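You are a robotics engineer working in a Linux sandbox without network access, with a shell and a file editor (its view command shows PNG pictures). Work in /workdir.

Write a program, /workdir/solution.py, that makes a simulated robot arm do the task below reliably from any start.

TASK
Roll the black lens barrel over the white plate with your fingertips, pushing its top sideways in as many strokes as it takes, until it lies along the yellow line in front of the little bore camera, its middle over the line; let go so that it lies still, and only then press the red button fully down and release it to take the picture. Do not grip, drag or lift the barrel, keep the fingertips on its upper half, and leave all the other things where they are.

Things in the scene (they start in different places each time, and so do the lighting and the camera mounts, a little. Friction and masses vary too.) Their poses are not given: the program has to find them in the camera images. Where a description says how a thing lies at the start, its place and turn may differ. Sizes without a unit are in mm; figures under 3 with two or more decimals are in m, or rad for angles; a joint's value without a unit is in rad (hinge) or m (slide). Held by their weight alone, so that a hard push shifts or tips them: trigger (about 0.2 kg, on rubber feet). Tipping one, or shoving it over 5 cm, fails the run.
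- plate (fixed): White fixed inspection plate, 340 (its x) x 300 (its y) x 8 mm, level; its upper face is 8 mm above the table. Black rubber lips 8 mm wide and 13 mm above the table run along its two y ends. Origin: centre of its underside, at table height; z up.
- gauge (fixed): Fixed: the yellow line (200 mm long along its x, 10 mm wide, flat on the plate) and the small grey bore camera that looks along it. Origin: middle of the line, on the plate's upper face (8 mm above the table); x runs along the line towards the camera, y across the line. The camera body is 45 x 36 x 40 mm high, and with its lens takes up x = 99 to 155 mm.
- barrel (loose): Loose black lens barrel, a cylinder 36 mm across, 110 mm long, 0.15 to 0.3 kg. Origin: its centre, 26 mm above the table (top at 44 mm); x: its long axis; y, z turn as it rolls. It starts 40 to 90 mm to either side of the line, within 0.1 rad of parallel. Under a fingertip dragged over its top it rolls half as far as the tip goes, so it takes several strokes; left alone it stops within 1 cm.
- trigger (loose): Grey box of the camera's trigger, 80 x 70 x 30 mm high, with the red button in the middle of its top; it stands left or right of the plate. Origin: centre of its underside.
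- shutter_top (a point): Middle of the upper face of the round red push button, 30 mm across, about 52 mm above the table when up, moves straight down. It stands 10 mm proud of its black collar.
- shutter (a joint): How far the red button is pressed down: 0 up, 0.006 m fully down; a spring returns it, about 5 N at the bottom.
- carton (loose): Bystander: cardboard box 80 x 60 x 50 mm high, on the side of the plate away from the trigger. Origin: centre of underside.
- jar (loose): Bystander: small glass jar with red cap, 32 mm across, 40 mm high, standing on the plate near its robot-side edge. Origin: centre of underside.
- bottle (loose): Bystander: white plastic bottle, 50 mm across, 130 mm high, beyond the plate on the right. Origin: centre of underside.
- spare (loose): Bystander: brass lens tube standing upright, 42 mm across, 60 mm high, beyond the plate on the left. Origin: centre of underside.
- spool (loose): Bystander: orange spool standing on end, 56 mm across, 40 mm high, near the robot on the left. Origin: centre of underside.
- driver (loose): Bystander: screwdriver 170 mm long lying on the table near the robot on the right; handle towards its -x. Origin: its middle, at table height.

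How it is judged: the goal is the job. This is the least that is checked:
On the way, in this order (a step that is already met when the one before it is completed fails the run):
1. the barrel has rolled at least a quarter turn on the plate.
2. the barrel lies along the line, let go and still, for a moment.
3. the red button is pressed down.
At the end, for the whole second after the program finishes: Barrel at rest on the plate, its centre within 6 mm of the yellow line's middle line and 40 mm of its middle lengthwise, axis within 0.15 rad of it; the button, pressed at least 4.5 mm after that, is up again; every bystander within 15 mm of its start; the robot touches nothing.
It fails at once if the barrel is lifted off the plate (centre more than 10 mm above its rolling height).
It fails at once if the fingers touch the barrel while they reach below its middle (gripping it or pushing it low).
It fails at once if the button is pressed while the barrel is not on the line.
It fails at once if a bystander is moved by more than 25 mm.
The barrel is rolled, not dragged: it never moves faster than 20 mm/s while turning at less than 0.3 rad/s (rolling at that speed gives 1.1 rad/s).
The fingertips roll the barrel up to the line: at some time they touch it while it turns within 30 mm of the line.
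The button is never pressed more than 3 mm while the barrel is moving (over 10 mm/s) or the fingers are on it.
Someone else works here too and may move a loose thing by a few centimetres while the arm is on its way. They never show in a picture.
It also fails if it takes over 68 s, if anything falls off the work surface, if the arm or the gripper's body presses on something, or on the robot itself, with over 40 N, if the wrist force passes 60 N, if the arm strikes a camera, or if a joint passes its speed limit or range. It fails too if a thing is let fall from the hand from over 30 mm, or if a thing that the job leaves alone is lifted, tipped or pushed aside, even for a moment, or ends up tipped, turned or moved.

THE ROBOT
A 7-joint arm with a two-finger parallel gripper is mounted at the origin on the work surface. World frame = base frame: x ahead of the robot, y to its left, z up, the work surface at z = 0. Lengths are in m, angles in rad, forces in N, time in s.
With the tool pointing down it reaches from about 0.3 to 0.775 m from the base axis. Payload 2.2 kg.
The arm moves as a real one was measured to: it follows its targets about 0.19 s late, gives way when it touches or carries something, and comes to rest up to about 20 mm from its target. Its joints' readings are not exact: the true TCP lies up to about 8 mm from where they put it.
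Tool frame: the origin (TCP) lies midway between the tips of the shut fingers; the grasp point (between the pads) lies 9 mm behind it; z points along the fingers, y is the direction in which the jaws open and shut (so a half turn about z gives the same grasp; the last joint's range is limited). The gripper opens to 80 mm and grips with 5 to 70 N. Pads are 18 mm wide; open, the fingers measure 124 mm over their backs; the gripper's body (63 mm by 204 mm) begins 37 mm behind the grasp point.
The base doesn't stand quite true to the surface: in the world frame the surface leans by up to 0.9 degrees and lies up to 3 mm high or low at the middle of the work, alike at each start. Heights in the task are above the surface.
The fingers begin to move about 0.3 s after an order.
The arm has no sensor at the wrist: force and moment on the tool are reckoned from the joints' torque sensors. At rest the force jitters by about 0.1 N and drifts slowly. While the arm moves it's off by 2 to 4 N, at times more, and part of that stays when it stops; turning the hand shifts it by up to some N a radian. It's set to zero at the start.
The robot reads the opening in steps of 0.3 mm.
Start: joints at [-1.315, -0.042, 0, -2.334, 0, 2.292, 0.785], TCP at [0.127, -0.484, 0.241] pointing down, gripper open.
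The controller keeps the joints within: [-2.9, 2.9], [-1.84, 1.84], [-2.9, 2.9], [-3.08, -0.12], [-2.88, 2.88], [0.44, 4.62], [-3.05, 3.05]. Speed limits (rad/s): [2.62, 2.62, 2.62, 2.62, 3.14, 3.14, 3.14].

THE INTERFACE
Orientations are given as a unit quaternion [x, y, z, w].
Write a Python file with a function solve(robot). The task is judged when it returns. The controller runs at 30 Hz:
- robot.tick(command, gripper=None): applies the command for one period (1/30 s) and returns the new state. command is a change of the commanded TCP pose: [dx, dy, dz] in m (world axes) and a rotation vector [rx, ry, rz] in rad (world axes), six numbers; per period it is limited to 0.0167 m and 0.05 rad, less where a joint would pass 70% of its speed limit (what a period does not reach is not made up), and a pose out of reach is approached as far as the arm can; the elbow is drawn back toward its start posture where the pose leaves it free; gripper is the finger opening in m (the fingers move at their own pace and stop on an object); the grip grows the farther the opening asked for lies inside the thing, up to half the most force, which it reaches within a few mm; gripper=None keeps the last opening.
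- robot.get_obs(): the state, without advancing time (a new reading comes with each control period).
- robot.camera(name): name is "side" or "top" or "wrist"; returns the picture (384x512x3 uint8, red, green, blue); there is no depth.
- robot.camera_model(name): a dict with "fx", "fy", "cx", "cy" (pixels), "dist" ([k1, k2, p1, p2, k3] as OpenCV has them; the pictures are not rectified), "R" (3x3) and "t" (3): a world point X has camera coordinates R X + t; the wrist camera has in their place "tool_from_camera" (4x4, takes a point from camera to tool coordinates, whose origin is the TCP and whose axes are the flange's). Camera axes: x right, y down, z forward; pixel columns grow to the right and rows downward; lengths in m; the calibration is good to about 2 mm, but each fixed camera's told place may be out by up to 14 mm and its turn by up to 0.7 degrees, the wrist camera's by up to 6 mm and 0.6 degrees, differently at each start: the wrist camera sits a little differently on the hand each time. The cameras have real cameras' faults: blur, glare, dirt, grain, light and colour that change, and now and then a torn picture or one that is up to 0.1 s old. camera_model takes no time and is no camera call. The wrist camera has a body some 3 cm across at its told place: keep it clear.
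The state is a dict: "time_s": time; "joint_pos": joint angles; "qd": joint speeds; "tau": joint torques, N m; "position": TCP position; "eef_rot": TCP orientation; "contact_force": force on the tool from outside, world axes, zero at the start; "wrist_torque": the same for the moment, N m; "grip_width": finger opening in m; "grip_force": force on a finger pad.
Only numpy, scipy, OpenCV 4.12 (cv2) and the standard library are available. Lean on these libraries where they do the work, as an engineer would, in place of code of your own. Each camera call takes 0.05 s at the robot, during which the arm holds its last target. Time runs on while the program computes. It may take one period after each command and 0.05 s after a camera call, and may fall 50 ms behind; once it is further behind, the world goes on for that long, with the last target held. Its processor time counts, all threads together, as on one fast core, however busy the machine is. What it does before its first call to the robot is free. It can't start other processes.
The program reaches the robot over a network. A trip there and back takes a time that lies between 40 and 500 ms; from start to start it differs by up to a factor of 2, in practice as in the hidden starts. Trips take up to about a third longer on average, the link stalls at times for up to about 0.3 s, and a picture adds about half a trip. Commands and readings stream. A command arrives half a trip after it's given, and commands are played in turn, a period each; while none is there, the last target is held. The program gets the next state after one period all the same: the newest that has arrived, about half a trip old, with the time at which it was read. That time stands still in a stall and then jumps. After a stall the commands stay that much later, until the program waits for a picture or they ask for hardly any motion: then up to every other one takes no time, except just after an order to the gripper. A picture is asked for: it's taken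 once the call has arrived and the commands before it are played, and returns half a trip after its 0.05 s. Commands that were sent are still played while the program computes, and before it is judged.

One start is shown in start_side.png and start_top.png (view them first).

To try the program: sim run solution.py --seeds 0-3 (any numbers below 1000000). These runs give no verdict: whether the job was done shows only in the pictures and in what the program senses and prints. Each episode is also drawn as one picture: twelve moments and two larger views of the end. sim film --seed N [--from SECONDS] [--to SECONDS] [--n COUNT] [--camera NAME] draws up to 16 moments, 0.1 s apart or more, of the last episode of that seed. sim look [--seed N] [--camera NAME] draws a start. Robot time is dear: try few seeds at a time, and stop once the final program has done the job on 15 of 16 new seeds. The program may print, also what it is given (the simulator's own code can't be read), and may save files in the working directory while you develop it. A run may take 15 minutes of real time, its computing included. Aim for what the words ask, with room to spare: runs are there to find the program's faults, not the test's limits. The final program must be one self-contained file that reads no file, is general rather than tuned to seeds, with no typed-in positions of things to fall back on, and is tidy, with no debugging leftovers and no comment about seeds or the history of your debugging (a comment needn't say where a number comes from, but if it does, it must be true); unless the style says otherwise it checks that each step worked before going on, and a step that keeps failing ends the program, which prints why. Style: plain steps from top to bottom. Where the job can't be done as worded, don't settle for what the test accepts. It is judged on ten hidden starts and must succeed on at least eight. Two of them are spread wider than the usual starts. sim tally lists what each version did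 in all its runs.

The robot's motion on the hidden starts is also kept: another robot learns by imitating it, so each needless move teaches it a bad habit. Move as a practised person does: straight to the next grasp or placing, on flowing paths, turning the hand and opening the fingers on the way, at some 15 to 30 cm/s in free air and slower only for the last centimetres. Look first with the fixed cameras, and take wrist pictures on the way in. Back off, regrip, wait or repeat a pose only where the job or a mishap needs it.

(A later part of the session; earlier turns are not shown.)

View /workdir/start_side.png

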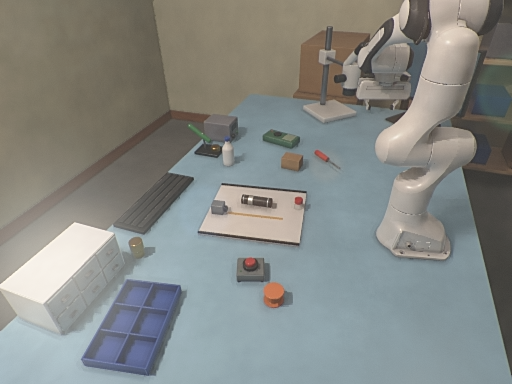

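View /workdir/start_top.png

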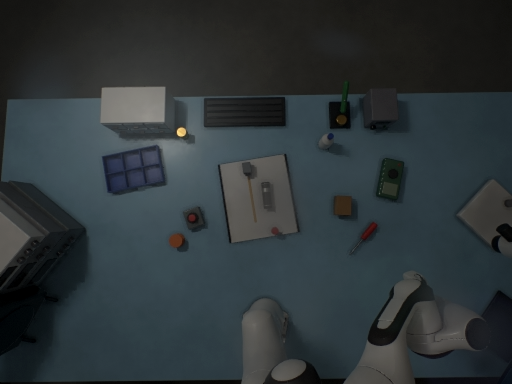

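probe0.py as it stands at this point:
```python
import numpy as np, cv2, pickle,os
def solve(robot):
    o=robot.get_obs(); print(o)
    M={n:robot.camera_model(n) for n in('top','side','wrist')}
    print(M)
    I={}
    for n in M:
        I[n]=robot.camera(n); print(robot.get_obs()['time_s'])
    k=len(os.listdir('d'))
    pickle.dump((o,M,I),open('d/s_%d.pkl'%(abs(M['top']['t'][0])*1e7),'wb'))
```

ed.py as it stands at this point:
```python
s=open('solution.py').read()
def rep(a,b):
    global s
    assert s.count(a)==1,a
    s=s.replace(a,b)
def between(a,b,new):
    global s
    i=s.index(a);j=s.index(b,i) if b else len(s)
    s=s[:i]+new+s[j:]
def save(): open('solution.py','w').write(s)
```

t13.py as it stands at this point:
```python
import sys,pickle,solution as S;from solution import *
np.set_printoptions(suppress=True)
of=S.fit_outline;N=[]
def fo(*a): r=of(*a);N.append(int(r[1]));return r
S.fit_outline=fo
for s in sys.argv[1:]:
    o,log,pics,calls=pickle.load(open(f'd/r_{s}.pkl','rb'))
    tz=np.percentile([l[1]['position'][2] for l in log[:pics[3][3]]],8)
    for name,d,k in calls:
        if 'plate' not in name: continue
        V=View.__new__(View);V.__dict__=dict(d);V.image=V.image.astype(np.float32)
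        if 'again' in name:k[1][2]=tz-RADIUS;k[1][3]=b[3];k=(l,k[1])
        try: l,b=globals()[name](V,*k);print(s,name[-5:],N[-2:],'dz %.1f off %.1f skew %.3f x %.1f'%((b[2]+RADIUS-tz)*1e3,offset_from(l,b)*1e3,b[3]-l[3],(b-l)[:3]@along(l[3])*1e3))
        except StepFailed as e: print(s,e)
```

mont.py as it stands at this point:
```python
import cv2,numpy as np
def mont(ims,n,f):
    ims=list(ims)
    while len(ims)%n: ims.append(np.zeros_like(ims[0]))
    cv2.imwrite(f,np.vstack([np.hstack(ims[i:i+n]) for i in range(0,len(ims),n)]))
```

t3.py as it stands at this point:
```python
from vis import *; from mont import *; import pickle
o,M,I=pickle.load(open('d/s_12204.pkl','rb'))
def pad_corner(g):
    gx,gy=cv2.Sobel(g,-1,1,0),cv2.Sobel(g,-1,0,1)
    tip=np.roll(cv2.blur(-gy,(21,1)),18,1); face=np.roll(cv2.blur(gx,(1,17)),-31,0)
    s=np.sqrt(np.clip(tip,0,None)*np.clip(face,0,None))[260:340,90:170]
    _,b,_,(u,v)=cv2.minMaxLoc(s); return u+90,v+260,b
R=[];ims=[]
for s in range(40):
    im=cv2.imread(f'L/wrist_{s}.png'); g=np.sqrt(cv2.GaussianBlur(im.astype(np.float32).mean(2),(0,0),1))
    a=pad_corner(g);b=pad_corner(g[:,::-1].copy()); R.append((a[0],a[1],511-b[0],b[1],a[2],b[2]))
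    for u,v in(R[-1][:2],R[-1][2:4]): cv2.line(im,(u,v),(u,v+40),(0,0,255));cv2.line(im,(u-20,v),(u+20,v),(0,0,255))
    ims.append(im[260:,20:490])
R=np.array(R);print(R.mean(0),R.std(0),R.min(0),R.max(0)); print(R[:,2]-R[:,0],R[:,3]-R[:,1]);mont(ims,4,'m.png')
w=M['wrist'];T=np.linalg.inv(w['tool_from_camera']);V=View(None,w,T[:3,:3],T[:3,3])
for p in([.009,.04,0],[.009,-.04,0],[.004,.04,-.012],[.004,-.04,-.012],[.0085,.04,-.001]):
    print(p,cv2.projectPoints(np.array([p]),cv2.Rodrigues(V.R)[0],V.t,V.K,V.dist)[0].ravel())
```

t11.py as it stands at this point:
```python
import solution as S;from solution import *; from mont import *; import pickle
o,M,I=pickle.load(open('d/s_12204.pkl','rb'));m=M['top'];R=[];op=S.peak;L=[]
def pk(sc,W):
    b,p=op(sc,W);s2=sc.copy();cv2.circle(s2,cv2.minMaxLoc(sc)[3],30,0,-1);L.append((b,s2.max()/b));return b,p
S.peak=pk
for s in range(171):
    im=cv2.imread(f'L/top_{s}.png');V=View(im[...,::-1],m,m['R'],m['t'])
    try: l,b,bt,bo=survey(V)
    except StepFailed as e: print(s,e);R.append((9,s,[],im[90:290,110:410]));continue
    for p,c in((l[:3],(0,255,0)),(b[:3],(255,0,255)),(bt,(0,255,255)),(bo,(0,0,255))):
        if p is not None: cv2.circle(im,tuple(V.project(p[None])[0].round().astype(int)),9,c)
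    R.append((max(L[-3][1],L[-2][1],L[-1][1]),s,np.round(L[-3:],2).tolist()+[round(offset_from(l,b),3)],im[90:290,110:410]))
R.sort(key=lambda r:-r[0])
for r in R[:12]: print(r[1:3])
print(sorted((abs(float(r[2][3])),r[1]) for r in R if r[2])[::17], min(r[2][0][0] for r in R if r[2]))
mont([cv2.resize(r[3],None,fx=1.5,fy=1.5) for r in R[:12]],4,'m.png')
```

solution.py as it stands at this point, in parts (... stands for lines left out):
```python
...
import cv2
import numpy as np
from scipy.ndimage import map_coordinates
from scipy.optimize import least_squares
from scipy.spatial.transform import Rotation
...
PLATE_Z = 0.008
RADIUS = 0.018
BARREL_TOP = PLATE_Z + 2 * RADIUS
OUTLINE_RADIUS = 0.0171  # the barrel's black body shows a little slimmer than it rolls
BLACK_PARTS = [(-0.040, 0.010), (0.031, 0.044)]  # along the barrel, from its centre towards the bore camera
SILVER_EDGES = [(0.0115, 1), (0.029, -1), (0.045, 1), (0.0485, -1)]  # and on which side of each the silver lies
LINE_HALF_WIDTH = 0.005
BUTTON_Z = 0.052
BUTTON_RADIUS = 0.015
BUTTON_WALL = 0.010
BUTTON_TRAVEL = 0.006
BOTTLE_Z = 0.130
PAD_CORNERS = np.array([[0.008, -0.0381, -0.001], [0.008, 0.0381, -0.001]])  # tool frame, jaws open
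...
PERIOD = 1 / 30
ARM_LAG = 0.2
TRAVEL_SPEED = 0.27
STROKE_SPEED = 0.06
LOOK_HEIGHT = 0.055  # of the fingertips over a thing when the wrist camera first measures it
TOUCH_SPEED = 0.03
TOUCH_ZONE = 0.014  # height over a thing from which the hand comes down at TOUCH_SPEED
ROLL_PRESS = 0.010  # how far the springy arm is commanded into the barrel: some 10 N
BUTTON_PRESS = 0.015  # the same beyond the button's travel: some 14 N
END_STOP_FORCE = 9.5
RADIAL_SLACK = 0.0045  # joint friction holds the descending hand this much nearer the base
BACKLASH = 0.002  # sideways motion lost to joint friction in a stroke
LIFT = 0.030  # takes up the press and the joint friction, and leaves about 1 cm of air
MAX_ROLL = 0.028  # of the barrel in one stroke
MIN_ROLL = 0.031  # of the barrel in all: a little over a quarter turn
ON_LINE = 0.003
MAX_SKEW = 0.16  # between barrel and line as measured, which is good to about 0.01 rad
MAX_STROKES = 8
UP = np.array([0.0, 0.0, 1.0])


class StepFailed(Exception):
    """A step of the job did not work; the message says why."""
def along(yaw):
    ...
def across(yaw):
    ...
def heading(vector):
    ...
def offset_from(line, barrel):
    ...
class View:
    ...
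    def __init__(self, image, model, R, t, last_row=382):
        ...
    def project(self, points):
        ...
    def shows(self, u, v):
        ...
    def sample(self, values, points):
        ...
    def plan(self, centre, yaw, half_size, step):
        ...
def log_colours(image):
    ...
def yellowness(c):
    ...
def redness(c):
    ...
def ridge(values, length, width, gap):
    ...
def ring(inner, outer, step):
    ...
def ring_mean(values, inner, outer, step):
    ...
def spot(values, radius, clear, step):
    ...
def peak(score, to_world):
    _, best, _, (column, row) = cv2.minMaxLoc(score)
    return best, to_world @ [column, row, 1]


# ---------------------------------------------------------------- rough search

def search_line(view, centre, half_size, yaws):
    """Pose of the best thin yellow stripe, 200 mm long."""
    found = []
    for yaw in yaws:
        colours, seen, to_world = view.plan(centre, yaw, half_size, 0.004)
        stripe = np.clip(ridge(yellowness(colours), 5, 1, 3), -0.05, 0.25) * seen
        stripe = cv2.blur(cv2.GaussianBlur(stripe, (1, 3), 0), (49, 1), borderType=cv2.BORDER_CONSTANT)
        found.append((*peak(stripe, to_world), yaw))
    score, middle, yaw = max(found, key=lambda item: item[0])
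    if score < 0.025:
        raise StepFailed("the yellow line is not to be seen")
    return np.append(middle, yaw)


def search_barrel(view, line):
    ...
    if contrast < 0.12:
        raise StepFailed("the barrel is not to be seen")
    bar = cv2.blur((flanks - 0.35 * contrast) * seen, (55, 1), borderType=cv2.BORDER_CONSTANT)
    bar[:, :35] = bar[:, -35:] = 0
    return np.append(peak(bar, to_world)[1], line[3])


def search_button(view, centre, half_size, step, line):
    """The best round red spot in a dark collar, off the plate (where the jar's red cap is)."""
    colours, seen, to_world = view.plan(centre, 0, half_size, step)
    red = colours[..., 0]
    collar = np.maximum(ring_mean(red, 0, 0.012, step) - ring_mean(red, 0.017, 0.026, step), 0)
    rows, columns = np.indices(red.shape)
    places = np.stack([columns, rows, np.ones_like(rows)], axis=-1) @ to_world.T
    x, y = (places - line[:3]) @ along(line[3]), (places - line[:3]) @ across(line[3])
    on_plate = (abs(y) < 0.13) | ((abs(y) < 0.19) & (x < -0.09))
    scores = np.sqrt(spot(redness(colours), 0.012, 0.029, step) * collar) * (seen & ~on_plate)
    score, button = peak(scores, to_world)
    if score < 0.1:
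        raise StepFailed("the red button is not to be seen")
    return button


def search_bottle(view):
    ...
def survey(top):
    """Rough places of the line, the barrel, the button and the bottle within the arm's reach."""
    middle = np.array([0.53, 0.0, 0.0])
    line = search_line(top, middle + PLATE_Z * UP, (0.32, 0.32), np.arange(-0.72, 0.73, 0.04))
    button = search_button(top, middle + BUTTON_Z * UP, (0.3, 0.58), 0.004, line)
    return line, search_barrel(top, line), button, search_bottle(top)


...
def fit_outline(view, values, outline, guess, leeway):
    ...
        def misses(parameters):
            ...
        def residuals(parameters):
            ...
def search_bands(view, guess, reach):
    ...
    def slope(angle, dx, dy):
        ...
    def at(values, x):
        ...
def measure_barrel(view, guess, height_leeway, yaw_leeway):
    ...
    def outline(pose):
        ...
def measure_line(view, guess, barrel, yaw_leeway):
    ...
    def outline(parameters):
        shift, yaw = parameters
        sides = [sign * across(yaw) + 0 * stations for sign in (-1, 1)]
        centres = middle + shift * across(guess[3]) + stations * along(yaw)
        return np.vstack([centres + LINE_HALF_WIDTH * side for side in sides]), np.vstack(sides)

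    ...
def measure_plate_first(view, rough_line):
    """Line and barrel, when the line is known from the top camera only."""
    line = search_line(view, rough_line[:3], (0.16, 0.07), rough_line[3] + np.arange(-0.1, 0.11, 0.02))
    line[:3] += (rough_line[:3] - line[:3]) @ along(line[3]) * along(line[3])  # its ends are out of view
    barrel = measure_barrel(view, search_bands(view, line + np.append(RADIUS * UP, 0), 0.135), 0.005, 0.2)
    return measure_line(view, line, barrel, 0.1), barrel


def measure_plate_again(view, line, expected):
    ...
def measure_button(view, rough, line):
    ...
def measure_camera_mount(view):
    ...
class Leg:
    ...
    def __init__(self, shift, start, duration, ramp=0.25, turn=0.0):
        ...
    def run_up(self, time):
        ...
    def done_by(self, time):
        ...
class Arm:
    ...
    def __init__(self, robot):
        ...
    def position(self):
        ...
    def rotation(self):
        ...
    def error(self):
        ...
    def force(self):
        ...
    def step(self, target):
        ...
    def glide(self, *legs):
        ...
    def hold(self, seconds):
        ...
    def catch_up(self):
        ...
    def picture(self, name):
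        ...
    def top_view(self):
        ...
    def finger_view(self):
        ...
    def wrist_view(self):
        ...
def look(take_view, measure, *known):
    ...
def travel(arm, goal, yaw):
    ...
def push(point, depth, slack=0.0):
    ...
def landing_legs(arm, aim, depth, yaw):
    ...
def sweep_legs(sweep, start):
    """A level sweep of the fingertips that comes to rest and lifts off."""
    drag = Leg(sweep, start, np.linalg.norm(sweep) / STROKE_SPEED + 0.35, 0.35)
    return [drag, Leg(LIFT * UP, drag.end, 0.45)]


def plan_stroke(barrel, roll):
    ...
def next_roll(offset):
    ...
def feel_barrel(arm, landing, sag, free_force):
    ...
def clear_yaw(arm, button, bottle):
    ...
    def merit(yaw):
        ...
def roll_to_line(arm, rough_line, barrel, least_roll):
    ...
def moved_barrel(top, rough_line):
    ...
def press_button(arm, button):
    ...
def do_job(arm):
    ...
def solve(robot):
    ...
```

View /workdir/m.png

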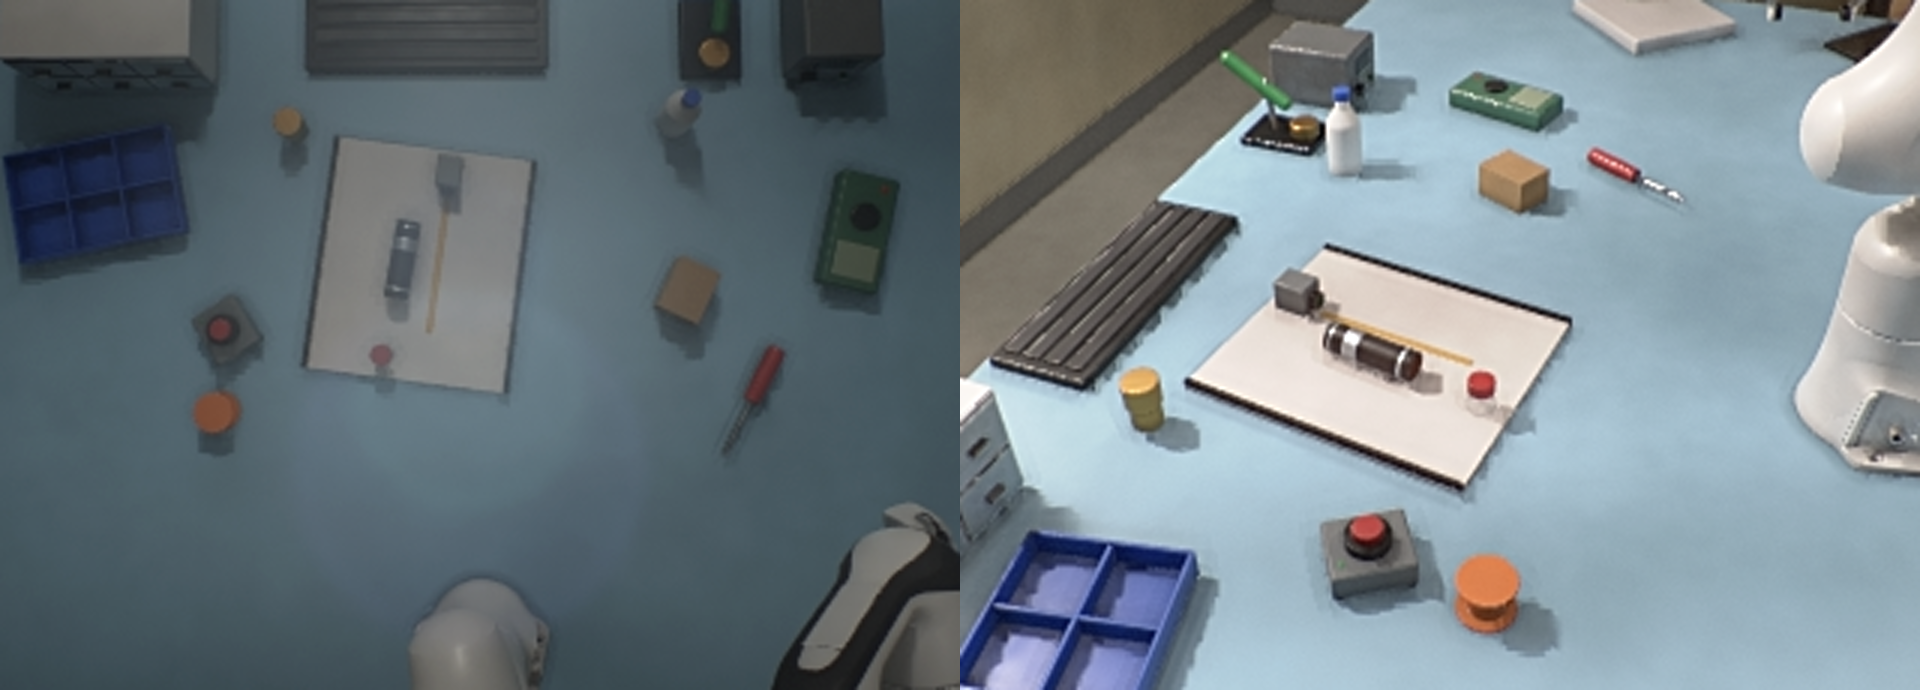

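```bash
cd /workdir; sim run probe0.py --seeds 1000 >/dev/null; cat > t14.py <<'E'
import solution as S;from solution import *;import pickle,glob,os
o,M,I=pickle.load(open(max(glob.glob('d/s_*'),key=os.path.getmtime),'rb'));m=M['top'];op=S.peak;L=[]
def pk(sc,W): r=op(sc,W);L.append(r);return r
S.peak=pk
V=View(I['top'],m,m['R'],m['t'])
try: print(survey(V))
except StepFailed as e: print(e)
for y,(s,p) in zip(np.arange(-.72,1,.04),L): print('%.2f %.3f'%(y,s),p.round(2))
E
python3 t14.py
```

```text
the red button is not to be seen
-0.72 0.005 [0.77 0.22 0.01]
-0.68 0.005 [0.43 0.39 0.01]
-0.64 0.007 [0.43 0.39 0.01]
-0.60 0.009 [0.42 0.39 0.01]
-0.56 0.009 [0.5  0.35 0.01]
-0.52 0.011 [0.5  0.35 0.01]
-0.48 0.010 [0.5  0.35 0.01]
-0.44 0.009 [0.5  0.36 0.01]
-0.40 0.026 [0.5  0.36 0.01]
-0.36 0.029 [0.5  0.35 0.01]
-0.32 0.015 [0.41 0.1  0.01]
-0.28 0.032 [0.8  0.26 0.01]
-0.24 0.050 [0.39 0.36 0.01]
-0.20 0.092 [0.37 0.36 0.01]
-0.16 0.067 [0.52 0.07 0.01]
-0.12 0.076 [0.51 0.07 0.01]
-0.08 0.060 [0.52 0.07 0.01]
-0.04 0.035 [0.46 0.07 0.01]
0.00 0.023 [0.42 0.08 0.01]
0.04 0.015 [0.4  0.07 0.01]
0.08 0.011 [0.38 0.07 0.01]
0.12 0.012 [ 0.52 -0.29  0.01]
0.16 0.013 [ 0.73 -0.29  0.01]
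0.20 0.016 [ 0.7  -0.29  0.01]
0.24 0.027 [ 0.3  -0.39  0.01]
0.28 0.036 [ 0.31 -0.39  0.01]
0.32 0.019 [ 0.38 -0.38  0.01]
0.36 0.016 [ 0.34 -0.41  0.01]
0.40 0.014 [ 0.36 -0.42  0.01]
0.44 0.007 [ 0.37 -0.42  0.01]
0.48 0.008 [ 0.38 -0.41  0.01]
0.52 0.006 [ 0.69 -0.28  0.01]
0.56 0.005 [ 0.59 -0.25  0.01]
0.60 0.005 [ 0.38 -0.35  0.01]
0.64 0.005 [ 0.39 -0.35  0.01]
0.68 0.004 [ 0.4  -0.34  0.01]
0.72 0.009 [0.41 0.32 0.01]
0.76 0.075 [ 0.75 -0.28  0.05]
```

```bash
cd /workdir; cat > t15.py <<'E'
from solution import *;import pickle
o,M,I=pickle.load(open('d/s_12204.pkl','rb'));m=M['top']
def a(c): return np.clip(ridge(yellowness(c),5,1,3),-.05,.25)
def b(c):
    red=cv2.blur(c[...,0],(5,1));un=cv2.morphologyEx(red,cv2.MORPH_GRADIENT,np.ones((7,3)))
    return a(c)/(1+(un/.25)**2)
def d(c): return np.clip(ridge(yellowness(c),5,1,3),-.05,.1)
def e(c): return cv2.morphologyEx(cv2.GaussianBlur(a(c),(1,3),0),cv2.MORPH_OPEN,np.ones((1,21)))
def f(c): return cv2.morphologyEx(cv2.GaussianBlur(b(c),(1,3),0),cv2.MORPH_OPEN,np.ones((1,9)))
R={k:[] for k in(a,b,d,e,f)}
for s in[*range(171),1000]:
    V=View(cv2.imread(f'L/top_{s}.png')[...,::-1],m,m['R'],m['t'])
    P=[(y,*V.plan(np.array([.53,0,.008]),y,(.32,.32),.004)) for y in np.arange(-.72,.73,.04)]
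    for k in R:
        S=[cv2.blur(cv2.GaussianBlur(k(c)*seen,(1,3),0),(49,1),borderType=0) for y,c,seen,W in P]
        i=np.argmax([x.max() for x in S]);best,p=peak(S[i],P[i][3])
        for x,(y,c,seen,W) in zip(S,P): cv2.circle(x,tuple(np.linalg.solve(W,p)[:2].astype(int)),45,0,-1)
        R[k].append((round(float(max(x.max() for x in S)/best),2),s,round(best,3),round(float(p[1]),2)))
for k in R: print(k.__name__,sorted(R[k])[::-1][:5],min(r[2] for r in R[k]))
E
python3 t15.py
```

```text
a [(0.83, 1000, 0.084, 0.34), (0.81, 103, 0.202, -0.09), (0.78, 88, 0.145, -0.02), (0.75, 93, 0.205, -0.09), (0.69, 106, 0.231, -0.06)] 0.084
b [(0.82, 1000, 0.062, 0.05), (0.58, 93, 0.149, -0.09), (0.54, 142, 0.146, -0.07), (0.53, 124, 0.145, 0.03), (0.53, 51, 0.182, -0.1)] 0.062
d [(0.82, 103, 0.09, -0.09), (0.81, 93, 0.087, -0.09), (0.79, 82, 0.099, -0.06), (0.78, 98, 0.09, -0.06), (0.77, 166, 0.082, -0.07)] 0.065
e [(0.76, 63, 0.152, 0.03), (0.73, 166, 0.15, -0.07), (0.73, 142, 0.153, -0.07), (0.61, 38, 0.172, -0.08), (0.6, 124, 0.156, 0.04)] 0.05
f [(0.83, 1000, 0.047, 0.05), (0.62, 142, 0.118, -0.07), (0.61, 93, 0.121, -0.09), (0.6, 14, 0.122, -0.08), (0.58, 124, 0.116, 0.03)] 0.047
```

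```bash
cd /workdir; python3 - <<'E'
s=open('t15.py').read()
s=s.replace("R={k:[] for k in(a,b,d,e,f)}","""def w(c):
    warm=cv2.blur(c[...,0]-c[...,1],(9,3));warm=warm-np.median(warm)
    return np.clip(np.minimum(np.roll(warm,4,0),np.roll(warm,-4,0))/.06,.3,1)
def sym(c):
    m=cv2.blur(c,(5,1));d=np.abs(np.roll(m,3,0)-np.roll(m,-3,0))[...,0]
    return 1/(1+(d/.25)**2)
def g(c): return e(c)*w(c)
def h(c): return a(c)*w(c)
def i_(c): return e(c)*sym(c)
R={k:[] for k in(g,h,i_)}""")
exec(s)
E
```

```text
g [(0.43, 82, 0.176, -0.06), (0.41, 14, 0.155, -0.08), (0.32, 164, 0.174, 0.03), (0.28, 98, 0.163, -0.06), (0.27, 166, 0.15, -0.07)] 0.05
h [(0.48, 82, 0.217, -0.06), (0.44, 39, 0.105, 0.15), (0.4, 88, 0.145, -0.02), (0.38, 14, 0.195, -0.08), (0.37, 9, 0.203, 0.07)] 0.069
i_ [(0.53, 73, 0.111, -0.06), (0.47, 166, 0.145, -0.07), (0.45, 161, 0.144, -0.06), (0.43, 164, 0.172, 0.03), (0.43, 103, 0.159, -0.09)] 0.049
```

```bash
cd /workdir; cat > e11.py <<'E'
from ed import *
between("def search_line","    score, middle, yaw",'''def thin_yellow(colours):
    """Evidence for a thin yellow stripe along the rows of a map with 4 mm cells."""
    return cv2.GaussianBlur(np.clip(ridge(yellowness(colours), 5, 1, 3), -0.05, 0.25), (1, 3), 0)


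def thin_yellow_on_plate(colours):
    """The same in a map of the whole table: the stripe must be unbroken, with white rather than table on both sides."""
    unbroken = cv2.morphologyEx(thin_yellow(colours), cv2.MORPH_OPEN, np.ones((1, 21)))
    warmth = cv2.blur(colours[..., 0] - colours[..., 1], (9, 3))
    beside = np.minimum(np.roll(warmth, 4, axis=0), np.roll(warmth, -4, axis=0)) - np.median(warmth)
    return unbroken * np.clip(beside / 0.06, 0.3, 1)


def search_line(view, evidence, centre, half_size, yaws):
    """Pose of the stripe, 200 mm long, with the most evidence."""
    found = []
    for yaw in yaws:
        colours, seen, to_world = view.plan(centre, yaw, half_size, 0.004)
        stripe = cv2.blur(evidence(colours) * seen, (49, 1), borderType=cv2.BORDER_CONSTANT)
        found.append((*peak(stripe, to_world), yaw))
''')
rep("search_line(top, ","search_line(top, thin_yellow_on_plate, ")
rep("search_line(view, rough_line[:3]","search_line(view, thin_yellow, rough_line[:3]")
rep("half_size, step, line):","half_size, step, plate):")
rep("off the plate (where the jar's red cap is).","well to the side of the pose `plate` (the jar has a red cap too).")
between("    x, y = (places","    scores =","    on_plate = abs((places - plate[:3]) @ across(plate[3])) < 0.13\n")
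rep("""    button = search_button(top, middle + BUTTON_Z * UP, (0.3, 0.58), 0.004, line)
    return line, search_barrel(top, line), button""","""    barrel = search_barrel(top, line)
    button = search_button(top, middle + BUTTON_Z * UP, (0.3, 0.58), 0.004, (line + barrel) / 2)
    return line, barrel, button""")
rep("sign * across(yaw) + 0 * stations","np.tile(sign * across(yaw), stations.shape)")
rep("drag = Leg(","stroke = Leg(");rep("[drag, Leg(LIFT * UP, drag.end","[stroke, Leg(LIFT * UP, stroke.end")
rep("MAX_SKEW = 0.16  # between barrel and line as measured, which is good to about 0.01 rad","MAX_SKEW = 0.15  # rad between barrel and line")
save()
E
python3 e11.py
for s in $(seq 171 260); do p=$(sim look --seed $s --camera top | awk '{print $2}'); cp $p L/top_$s.png; done; for s in $(seq 40 130); do p=$(sim look --seed $s --camera wrist | awk '{print $2}'); cp $p L/wrist_$s.png; done
sed -i 's/range(171)/[*range(261),1000]/; s/max(L\[-3\]\[1\],L\[-2\]\[1\],L\[-1\]\[1\])/max(L[-3][1],L[-2][1])/' t11.py; python3 t11.py
python3 - <<'E'
from solution import *;import pickle
o,M,I=pickle.load(open('d/s_12204.pkl','rb'));m=M['wrist'];T=np.linalg.inv(m['tool_from_camera']);D=[]
for s in range(131):
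    V=View(cv2.imread(f'L/wrist_{s}.png')[...,::-1],m,T[:3,:3],T[:3,3])
    try: D.append(np.linalg.norm(measure_camera_mount(V)[0]-V.eye))
    except StepFailed as e: print(s,e)
print(np.sort(D)[-5:]);m=M['top'];A=[]
for s in [*range(261),1000]:
    l,b,bt,bo=survey(View(cv2.imread(f'L/top_{s}.png')[...,::-1],m,m['R'],m['t']));A.append([*l[[0,1,3]],abs(offset_from(l,b)),(b-l)[:3]@along(l[3]),abs(offset_from(l,bt))])
print(np.percentile(A,[0,1,99,100],axis=0).round(3))
E
```

View /workdir/m.png

```text
(258, [[0.09, 0.92], [0.59, 0.17], [0.39, 0.39], np.float64(-0.006)])
(143, [[0.77, 0.2], [0.37, 0.59], [0.32, 0.22], np.float64(0.082)])
(153, [[0.8, 0.12], [0.33, 0.49], [0.36, 0.15], np.float64(0.084)])
(149, [[0.62, 0.0], [0.46, 0.41], [0.24, 0.32], np.float64(0.058)])
(0, [[0.13, 0.0], [0.28, 0.41], [0.36, 0.33], np.float64(0.068)])
(32, [[0.35, 0.0], [0.3, 0.4], [0.43, 0.17], np.float64(-0.076)])
(102, [[0.7, 0.0], [0.41, 0.39], [0.18, 0.27], np.float64(0.07)])
(134, [[0.47, 0.0], [0.54, 0.38], [0.28, 0.19], np.float64(-0.074)])
(1000, [[0.36, 0.29], [0.41, 0.37], [0.21, 0.49], np.float64(0.05)])
(177, [[0.42, 0.0], [0.33, 0.37], [0.33, 0.34], np.float64(-0.054)])
(227, [[0.63, 0.37], [0.81, 0.23], [0.24, 0.37], np.float64(0.07)])
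(160, [[0.32, 0.35], [0.86, 0.25], [0.26, 0.54], np.float64(-0.062)])
[(0.006, 258), (0.048, 206), (0.052, 226), (0.056, 136), (0.058, 140), (0.06, 145), (0.062, 111), (0.064, 93), (0.064, 246), (0.066, 191), (0.068, 214), (0.07, 158), (0.072, 245), (0.074, 241), (0.078, 156), (0.082, 143)] 0.09
[0.00676305 0.00686915 0.00692875 0.00716268 0.00716275]
[[ 0.432 -0.177 -0.24   0.006 -0.022  0.187]
 [ 0.44  -0.17  -0.24   0.043 -0.018  0.191]
 [ 0.629  0.151  0.2    0.084  0.015  0.49 ]
 [ 0.635  0.165  0.2    0.084  0.06   0.51 ]]
```

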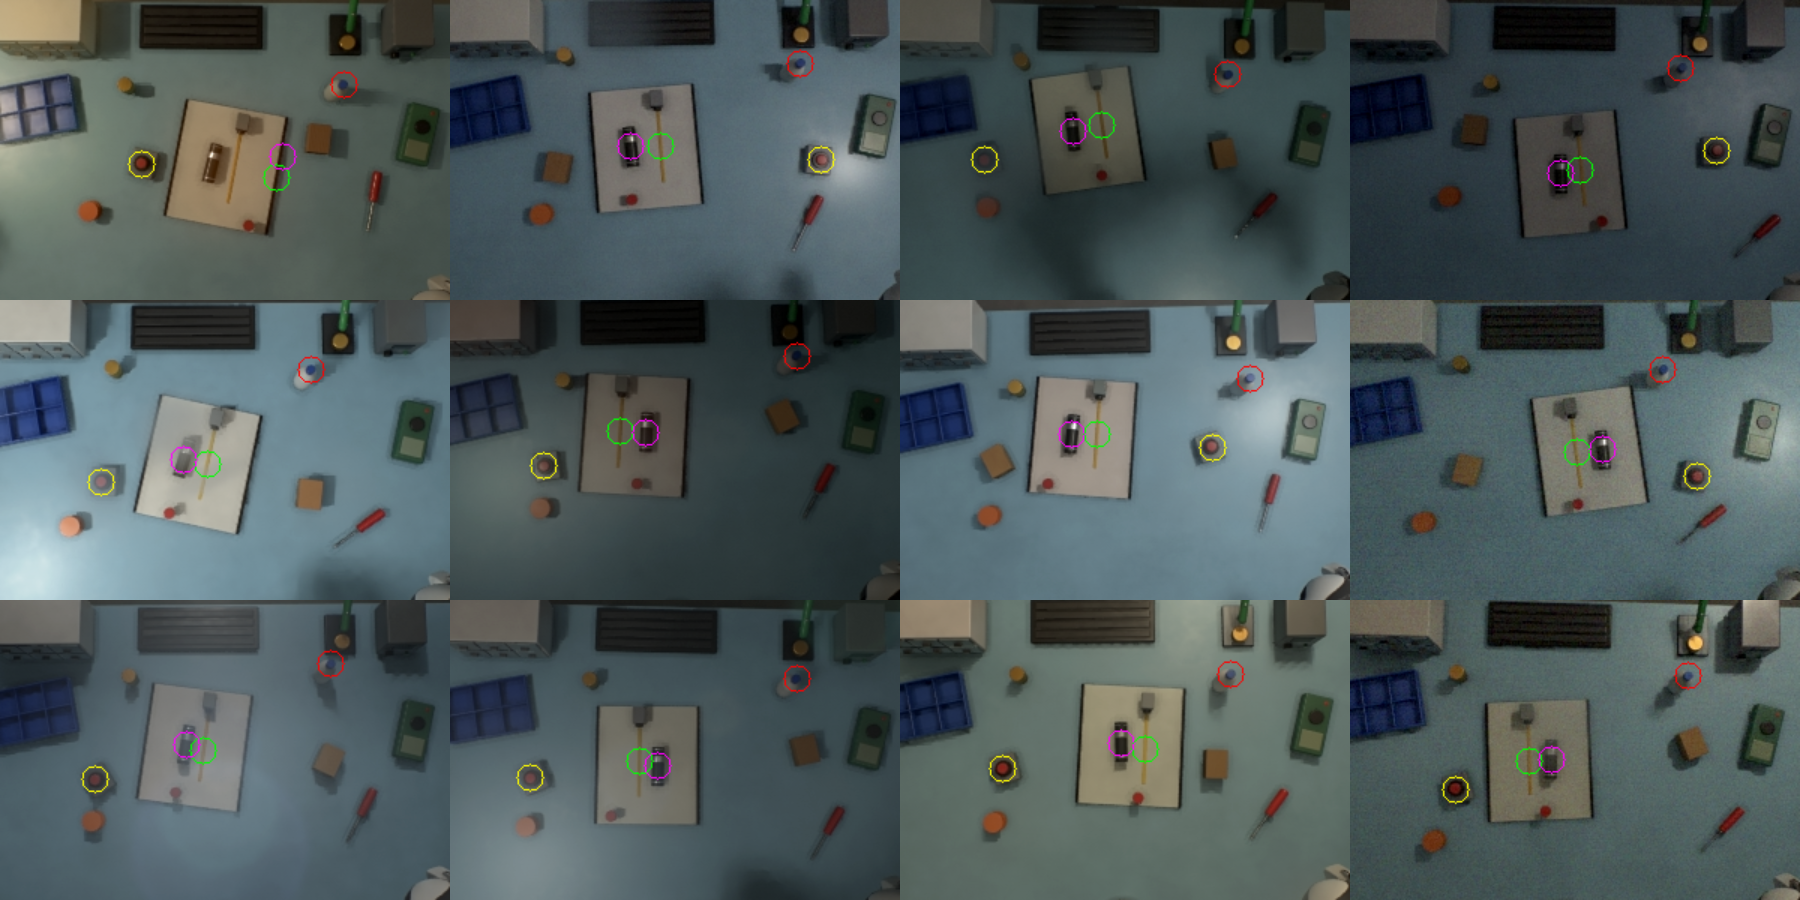

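```bash
cd /workdir; cat > e12.py <<'E'
from ed import *
rep("the stripe must be unbroken, with white rather than table on both sides.","the stripe must be unbroken and light, with white on both sides.")
rep("    return unbroken * np.clip(beside / 0.06, 0.3, 1)\n","""    red = cv2.blur(colours[..., 0], (9, 1))
    darkness = cv2.dilate(red, np.ones((9, 1))) - red
    return unbroken * np.clip(beside / 0.06, 0.3, 1) / (1 + (darkness / 0.35) ** 4)
""")
save()
E
python3 e12.py; sed -i 's/for k in(a,b,d,e,f)/for k in(thin_yellow_on_plate,)/; s/range(171)/range(261)/' t15.py; python3 t15.py; python3 t11.py | sed -n '1,3p;$p'; python3 t13.py 82 164 | grep first; sim run solution.py --seeds 2000-2007 | grep -v drawn
```

```text
thin_yellow_on_plate [(0.43, 14, 0.151, -0.08), (0.32, 164, 0.17, 0.03), (0.3, 180, 0.173, 0.08), (0.27, 215, 0.178, -0.06), (0.27, 24, 0.176, -0.1)] 0.05
(143, [[0.77, 0.2], [0.37, 0.59], [0.32, 0.22], np.float64(0.082)])
(153, [[0.8, 0.12], [0.33, 0.49], [0.36, 0.15], np.float64(0.084)])
(149, [[0.62, 0.19], [0.46, 0.41], [0.24, 0.32], np.float64(0.058)])
[(0.042, 119), (0.05, 12), (0.052, 242), (0.056, 163), (0.058, 149), (0.06, 166), (0.062, 111), (0.064, 98), (0.066, 2), (0.066, 186), (0.068, 200), (0.07, 158), (0.072, 257), (0.074, 241), (0.078, 156), (0.082, 197)] 0.13
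82 first [63, 134] dz -6.9 off 85.9 skew -0.013 x 1.1
164 first [70, 131] dz 0.9 off 84.3 skew 0.072 x 4.4
seed 2000: ran (22.22 s, 0.06 s of it while the program computed)
  peaks (forces smoothed over 0.04 s; joint_speed as a share of its limit): {'wrist_N': 15.19, 'joint_speed': 0.23}
  printed:
    The barrel lies -1.0 mm and -0.038 rad off the line after 3 strokes.
    The button was pressed to its end stop with 17 N and released.
seed 2001: ran (23.32 s, 0.05 s of it while the program computed)
  peaks (forces smoothed over 0.04 s; joint_speed as a share of its limit): {'wrist_N': 15.81, 'joint_speed': 0.21}
  printed:
    The barrel lies +1.3 mm and -0.008 rad off the line after 3 strokes.
    The button was pressed to its end stop with 16 N and released.
seed 2002: ran (22.57 s)
  peaks (forces smoothed over 0.04 s; joint_speed as a share of its limit): {'wrist_N': 15.73, 'joint_speed': 0.22}
  printed:
    The barrel lies -0.1 mm and -0.073 rad off the line after 3 strokes.
    The button was pressed to its end stop with 16 N and released.
seed 2003: ran (19.0 s)
  peaks (forces smoothed over 0.04 s; joint_speed as a share of its limit): {'wrist_N': 14.38, 'joint_speed': 0.24}
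  printed:
    The barrel lies +0.6 mm and -0.066 rad off the line after 2 strokes.
    The button was pressed to its end stop with 11 N and released.
seed 2004: ran (23.62 s, 0.12 s of it while the program computed)
  peaks (forces smoothed over 0.04 s; joint_speed as a share of its limit): {'wrist_N': 15.7, 'joint_speed': 0.2}
  printed:
    The barrel lies +1.1 mm and +0.034 rad off the line after 3 strokes.
    The button was pressed to its end stop with 16 N and released.
seed 2005: ran (22.82 s, 0.12 s of it while the program computed)
  peaks (forces smoothed over 0.04 s; joint_speed as a share of its limit): {'wrist_N': 15.03, 'joint_speed': 0.22}
  printed:
    The barrel lies -0.2 mm and -0.007 rad off the line after 3 strokes.
    The button was pressed to its end stop with 14 N and released.
seed 2006: ran (23.03 s, 0.1 s of it while the program computed)
  peaks (forces smoothed over 0.04 s; joint_speed as a share of its limit): {'wrist_N': 15.03, 'joint_speed': 0.21}
  printed:
    The barrel lies +0.2 mm and -0.064 rad off the line after 3 strokes.
    The button was pressed to its end stop with 13 N and released.
seed 2007: ran (22.65 s, 0.05 s of it while the program computed)
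  peaks (forces smoothed over 0.04 s; joint_speed as a share of its limit): {'wrist_N': 14.72, 'joint_speed': 0.2}
  printed:
    The barrel lies -1.0 mm and -0.057 rad off the line after 3 strokes.
    The button was pressed to its end stop with 14 N and released.
8 run
```

```bash
cd /workdir; sim run solution.py --seeds 2008-2015 | grep -v drawn; sim tally; python3 -c "
from mont import *;import glob
R=[]
for s in range(2000,2016):
    i=cv2.imread(glob.glob(f'pics/film_*_{s}.png')[0]);R.append(np.hstack([cv2.resize(i[820:1000,760:1060],(600,360),interpolation=cv2.INTER_CUBIC),cv2.resize(i[675:,150:450],(240,360))]))
mont(R[:8],2,'m.png');mont(R[8:],2,'m2.png')"
```

View /workdir/m.png

View /workdir/m2.png

```text
seed 2008: ran (22.97 s, 0.12 s of it while the program computed)
  peaks (forces smoothed over 0.04 s; joint_speed as a share of its limit): {'wrist_N': 15.43, 'joint_speed': 0.21}
  printed:
    The barrel lies -0.3 mm and -0.068 rad off the line after 3 strokes.
    The button was pressed to its end stop with 16 N and released.
seed 2009: ran (22.5 s, 0.06 s of it while the program computed)
  peaks (forces smoothed over 0.04 s; joint_speed as a share of its limit): {'wrist_N': 16.93, 'joint_speed': 0.23}
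  printed:
    The barrel lies -0.1 mm and -0.040 rad off the line after 3 strokes.
    The button was pressed to its end stop with 17 N and released.
seed 2010: ran (22.16 s, 0.11 s of it while the program computed)
  peaks (forces smoothed over 0.04 s; joint_speed as a share of its limit): {'wrist_N': 15.13, 'joint_speed': 0.23}
  printed:
    The barrel lies -0.1 mm and -0.051 rad off the line after 3 strokes.
    The button was pressed to its end stop with 16 N and released.
seed 2011: ran (22.91 s, 0.22 s of it while the program computed)
  peaks (forces smoothed over 0.04 s; joint_speed as a share of its limit): {'wrist_N': 16.32, 'joint_speed': 0.23}
  printed:
    The barrel lies -1.4 mm and -0.026 rad off the line after 3 strokes.
    The button was pressed to its end stop with 15 N and released.
seed 2012: ran (22.73 s, 0.11 s of it while the program computed)
  peaks (forces smoothed over 0.04 s; joint_speed as a share of its limit): {'wrist_N': 13.78, 'joint_speed': 0.21}
  printed:
    The barrel lies -0.6 mm and -0.026 rad off the line after 3 strokes.
    The button was pressed to its end stop with 14 N and released.
seed 2013: ran (22.53 s, 0.12 s of it while the program computed)
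  peaks (forces smoothed over 0.04 s; joint_speed as a share of its limit): {'wrist_N': 16.26, 'joint_speed': 0.21}
  printed:
    The barrel lies +1.1 mm and -0.015 rad off the line after 3 strokes.
    The button was pressed to its end stop with 15 N and released.
seed 2014: ran (22.77 s, 0.12 s of it while the program computed)
  peaks (forces smoothed over 0.04 s; joint_speed as a share of its limit): {'wrist_N': 15.41, 'joint_speed': 0.21}
  printed:
    The barrel lies -0.1 mm and +0.047 rad off the line after 3 strokes.
    The button was pressed to its end stop with 15 N and released.
seed 2015: ran (19.11 s, 0.13 s of it while the program computed)
  peaks (forces smoothed over 0.04 s; joint_speed as a share of its limit): {'wrist_N': 14.83, 'joint_speed': 0.21}
  printed:
    The barrel lies -1.0 mm and +0.060 rad off the line after 2 strokes.
    The button was pressed to its end stop with 14 N and released.
8 run
versions 1-6: 7 runs
version 7, dev.py: 1 runs, on seeds 9; peak wrist force 14 N, highest fall 0 mm, largest shift of a thing to be left alone 0 mm
version 8, dev.py: 1 runs, on seeds 1; peak wrist force 16 N, highest fall 0 mm, largest shift of a thing to be left alone 0 mm
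version 9, dev.py: 1 runs, on seeds 61; peak wrist force 14 N, highest fall 0 mm, largest shift of a thing to be left alone 0 mm
version 10, dev.py: 1 runs, on seeds 8; peak wrist force 16 N, highest fall 0 mm, largest shift of a thing to be left alone 0 mm
version 11, dev.py: 1 runs, on seeds 11; peak wrist force 16 N, highest fall 0 mm, largest shift of a thing to be left alone 0 mm
version 12, dev.py: 1 runs, on seeds 30; peak wrist force 10 N, highest fall 0 mm, largest shift of a thing to be left alone 0 mm
version 13, mishap.py: 1 runs, on seeds 15; peak wrist force 16 N, highest fall 0 mm, largest shift of a thing to be left alone 0 mm
version 14, dev.py: 1 runs, on seeds 39; peak wrist force 16 N, highest fall 0 mm, largest shift of a thing to be left alone 0 mm
version 15, dev.py: 1 runs, on seeds 82; peak wrist force 16 N, highest fall 0 mm, largest shift of a thing to be left alone 0 mm
version 16, dev.py: 1 runs, on seeds 164; peak wrist force 15 N, highest fall 0 mm, largest shift of a thing to be left alone 0 mm
version 17, solution.py: 6 runs, on seeds 1000-1005; peak wrist force 16 N, highest fall 0 mm, largest shift of a thing to be left alone 0 mm
version 18, solution.py as it stands: 16 runs, on seeds 2000-2015; peak wrist force 17 N, highest fall 0 mm, largest shift of a thing to be left alone 0 mm
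```

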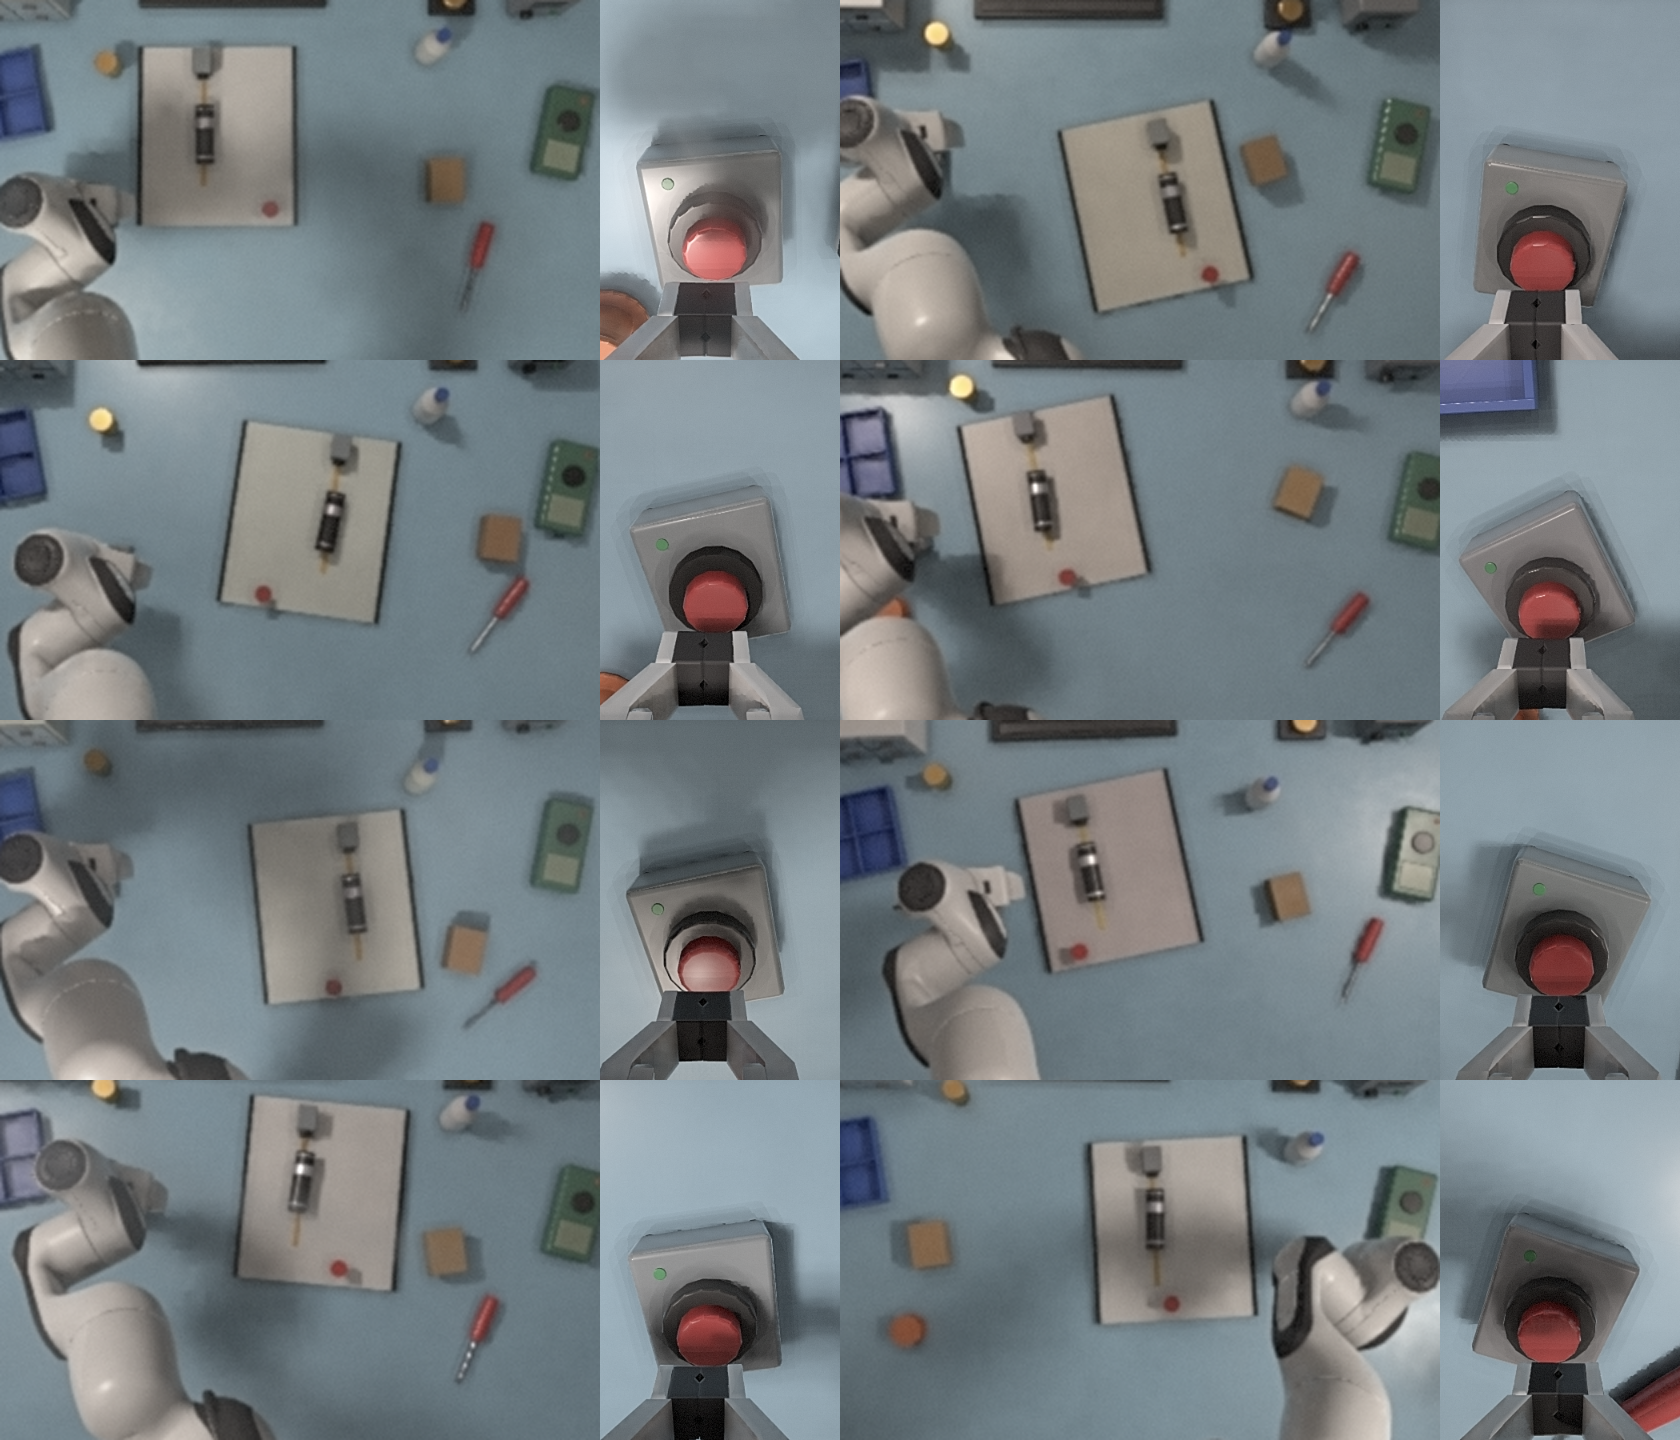

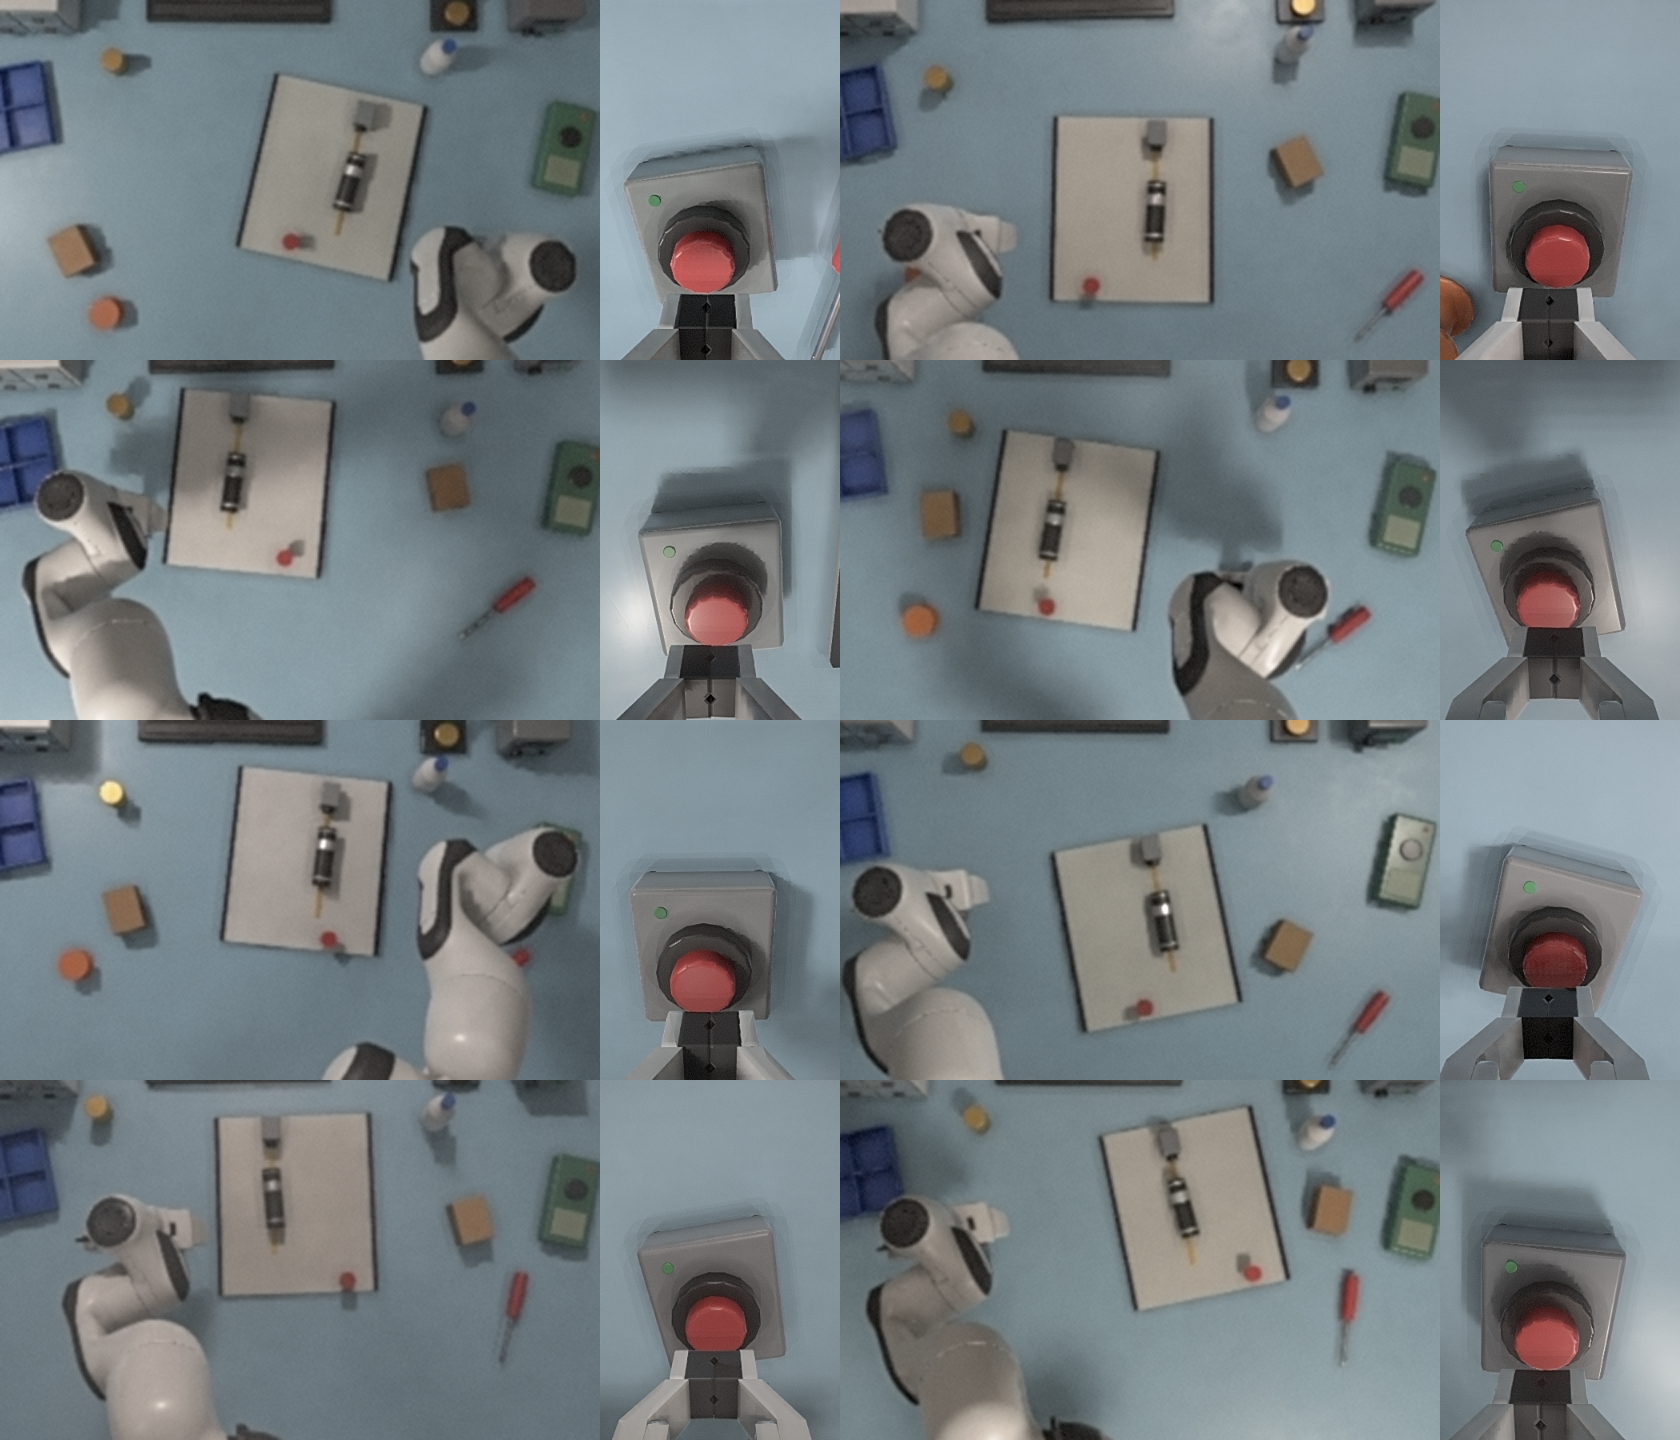

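```bash
cd /workdir; grep -niE "dbg|seed|pickle|open\(" solution.py; grep -n "print(" solution.py; wc -l solution.py; mkdir -p dev_files; for f in *; do case $f in solution.py|start_*.png|pics|dev_files) ;; *) mv $f dev_files/;; esac; done; ls; sim tally | tail -1
```

```text
601:    print(f"The barrel lies {1000 * offset:+.1f} mm and {skew:+.3f} rad off the line after {strokes} strokes.")
632:    print(f"The button was pressed to its end stop with {force:.0f} N and released.")
661:        print(f"Stopped: {reason}.")
661 solution.py
dev_files
pics
solution.py
start_side.png
start_top.png
version 18, solution.py as it stands: 16 runs, on seeds 2000-2015; peak wrist force 17 N, highest fall 0 mm, largest shift of a thing to be left alone 0 mm
```

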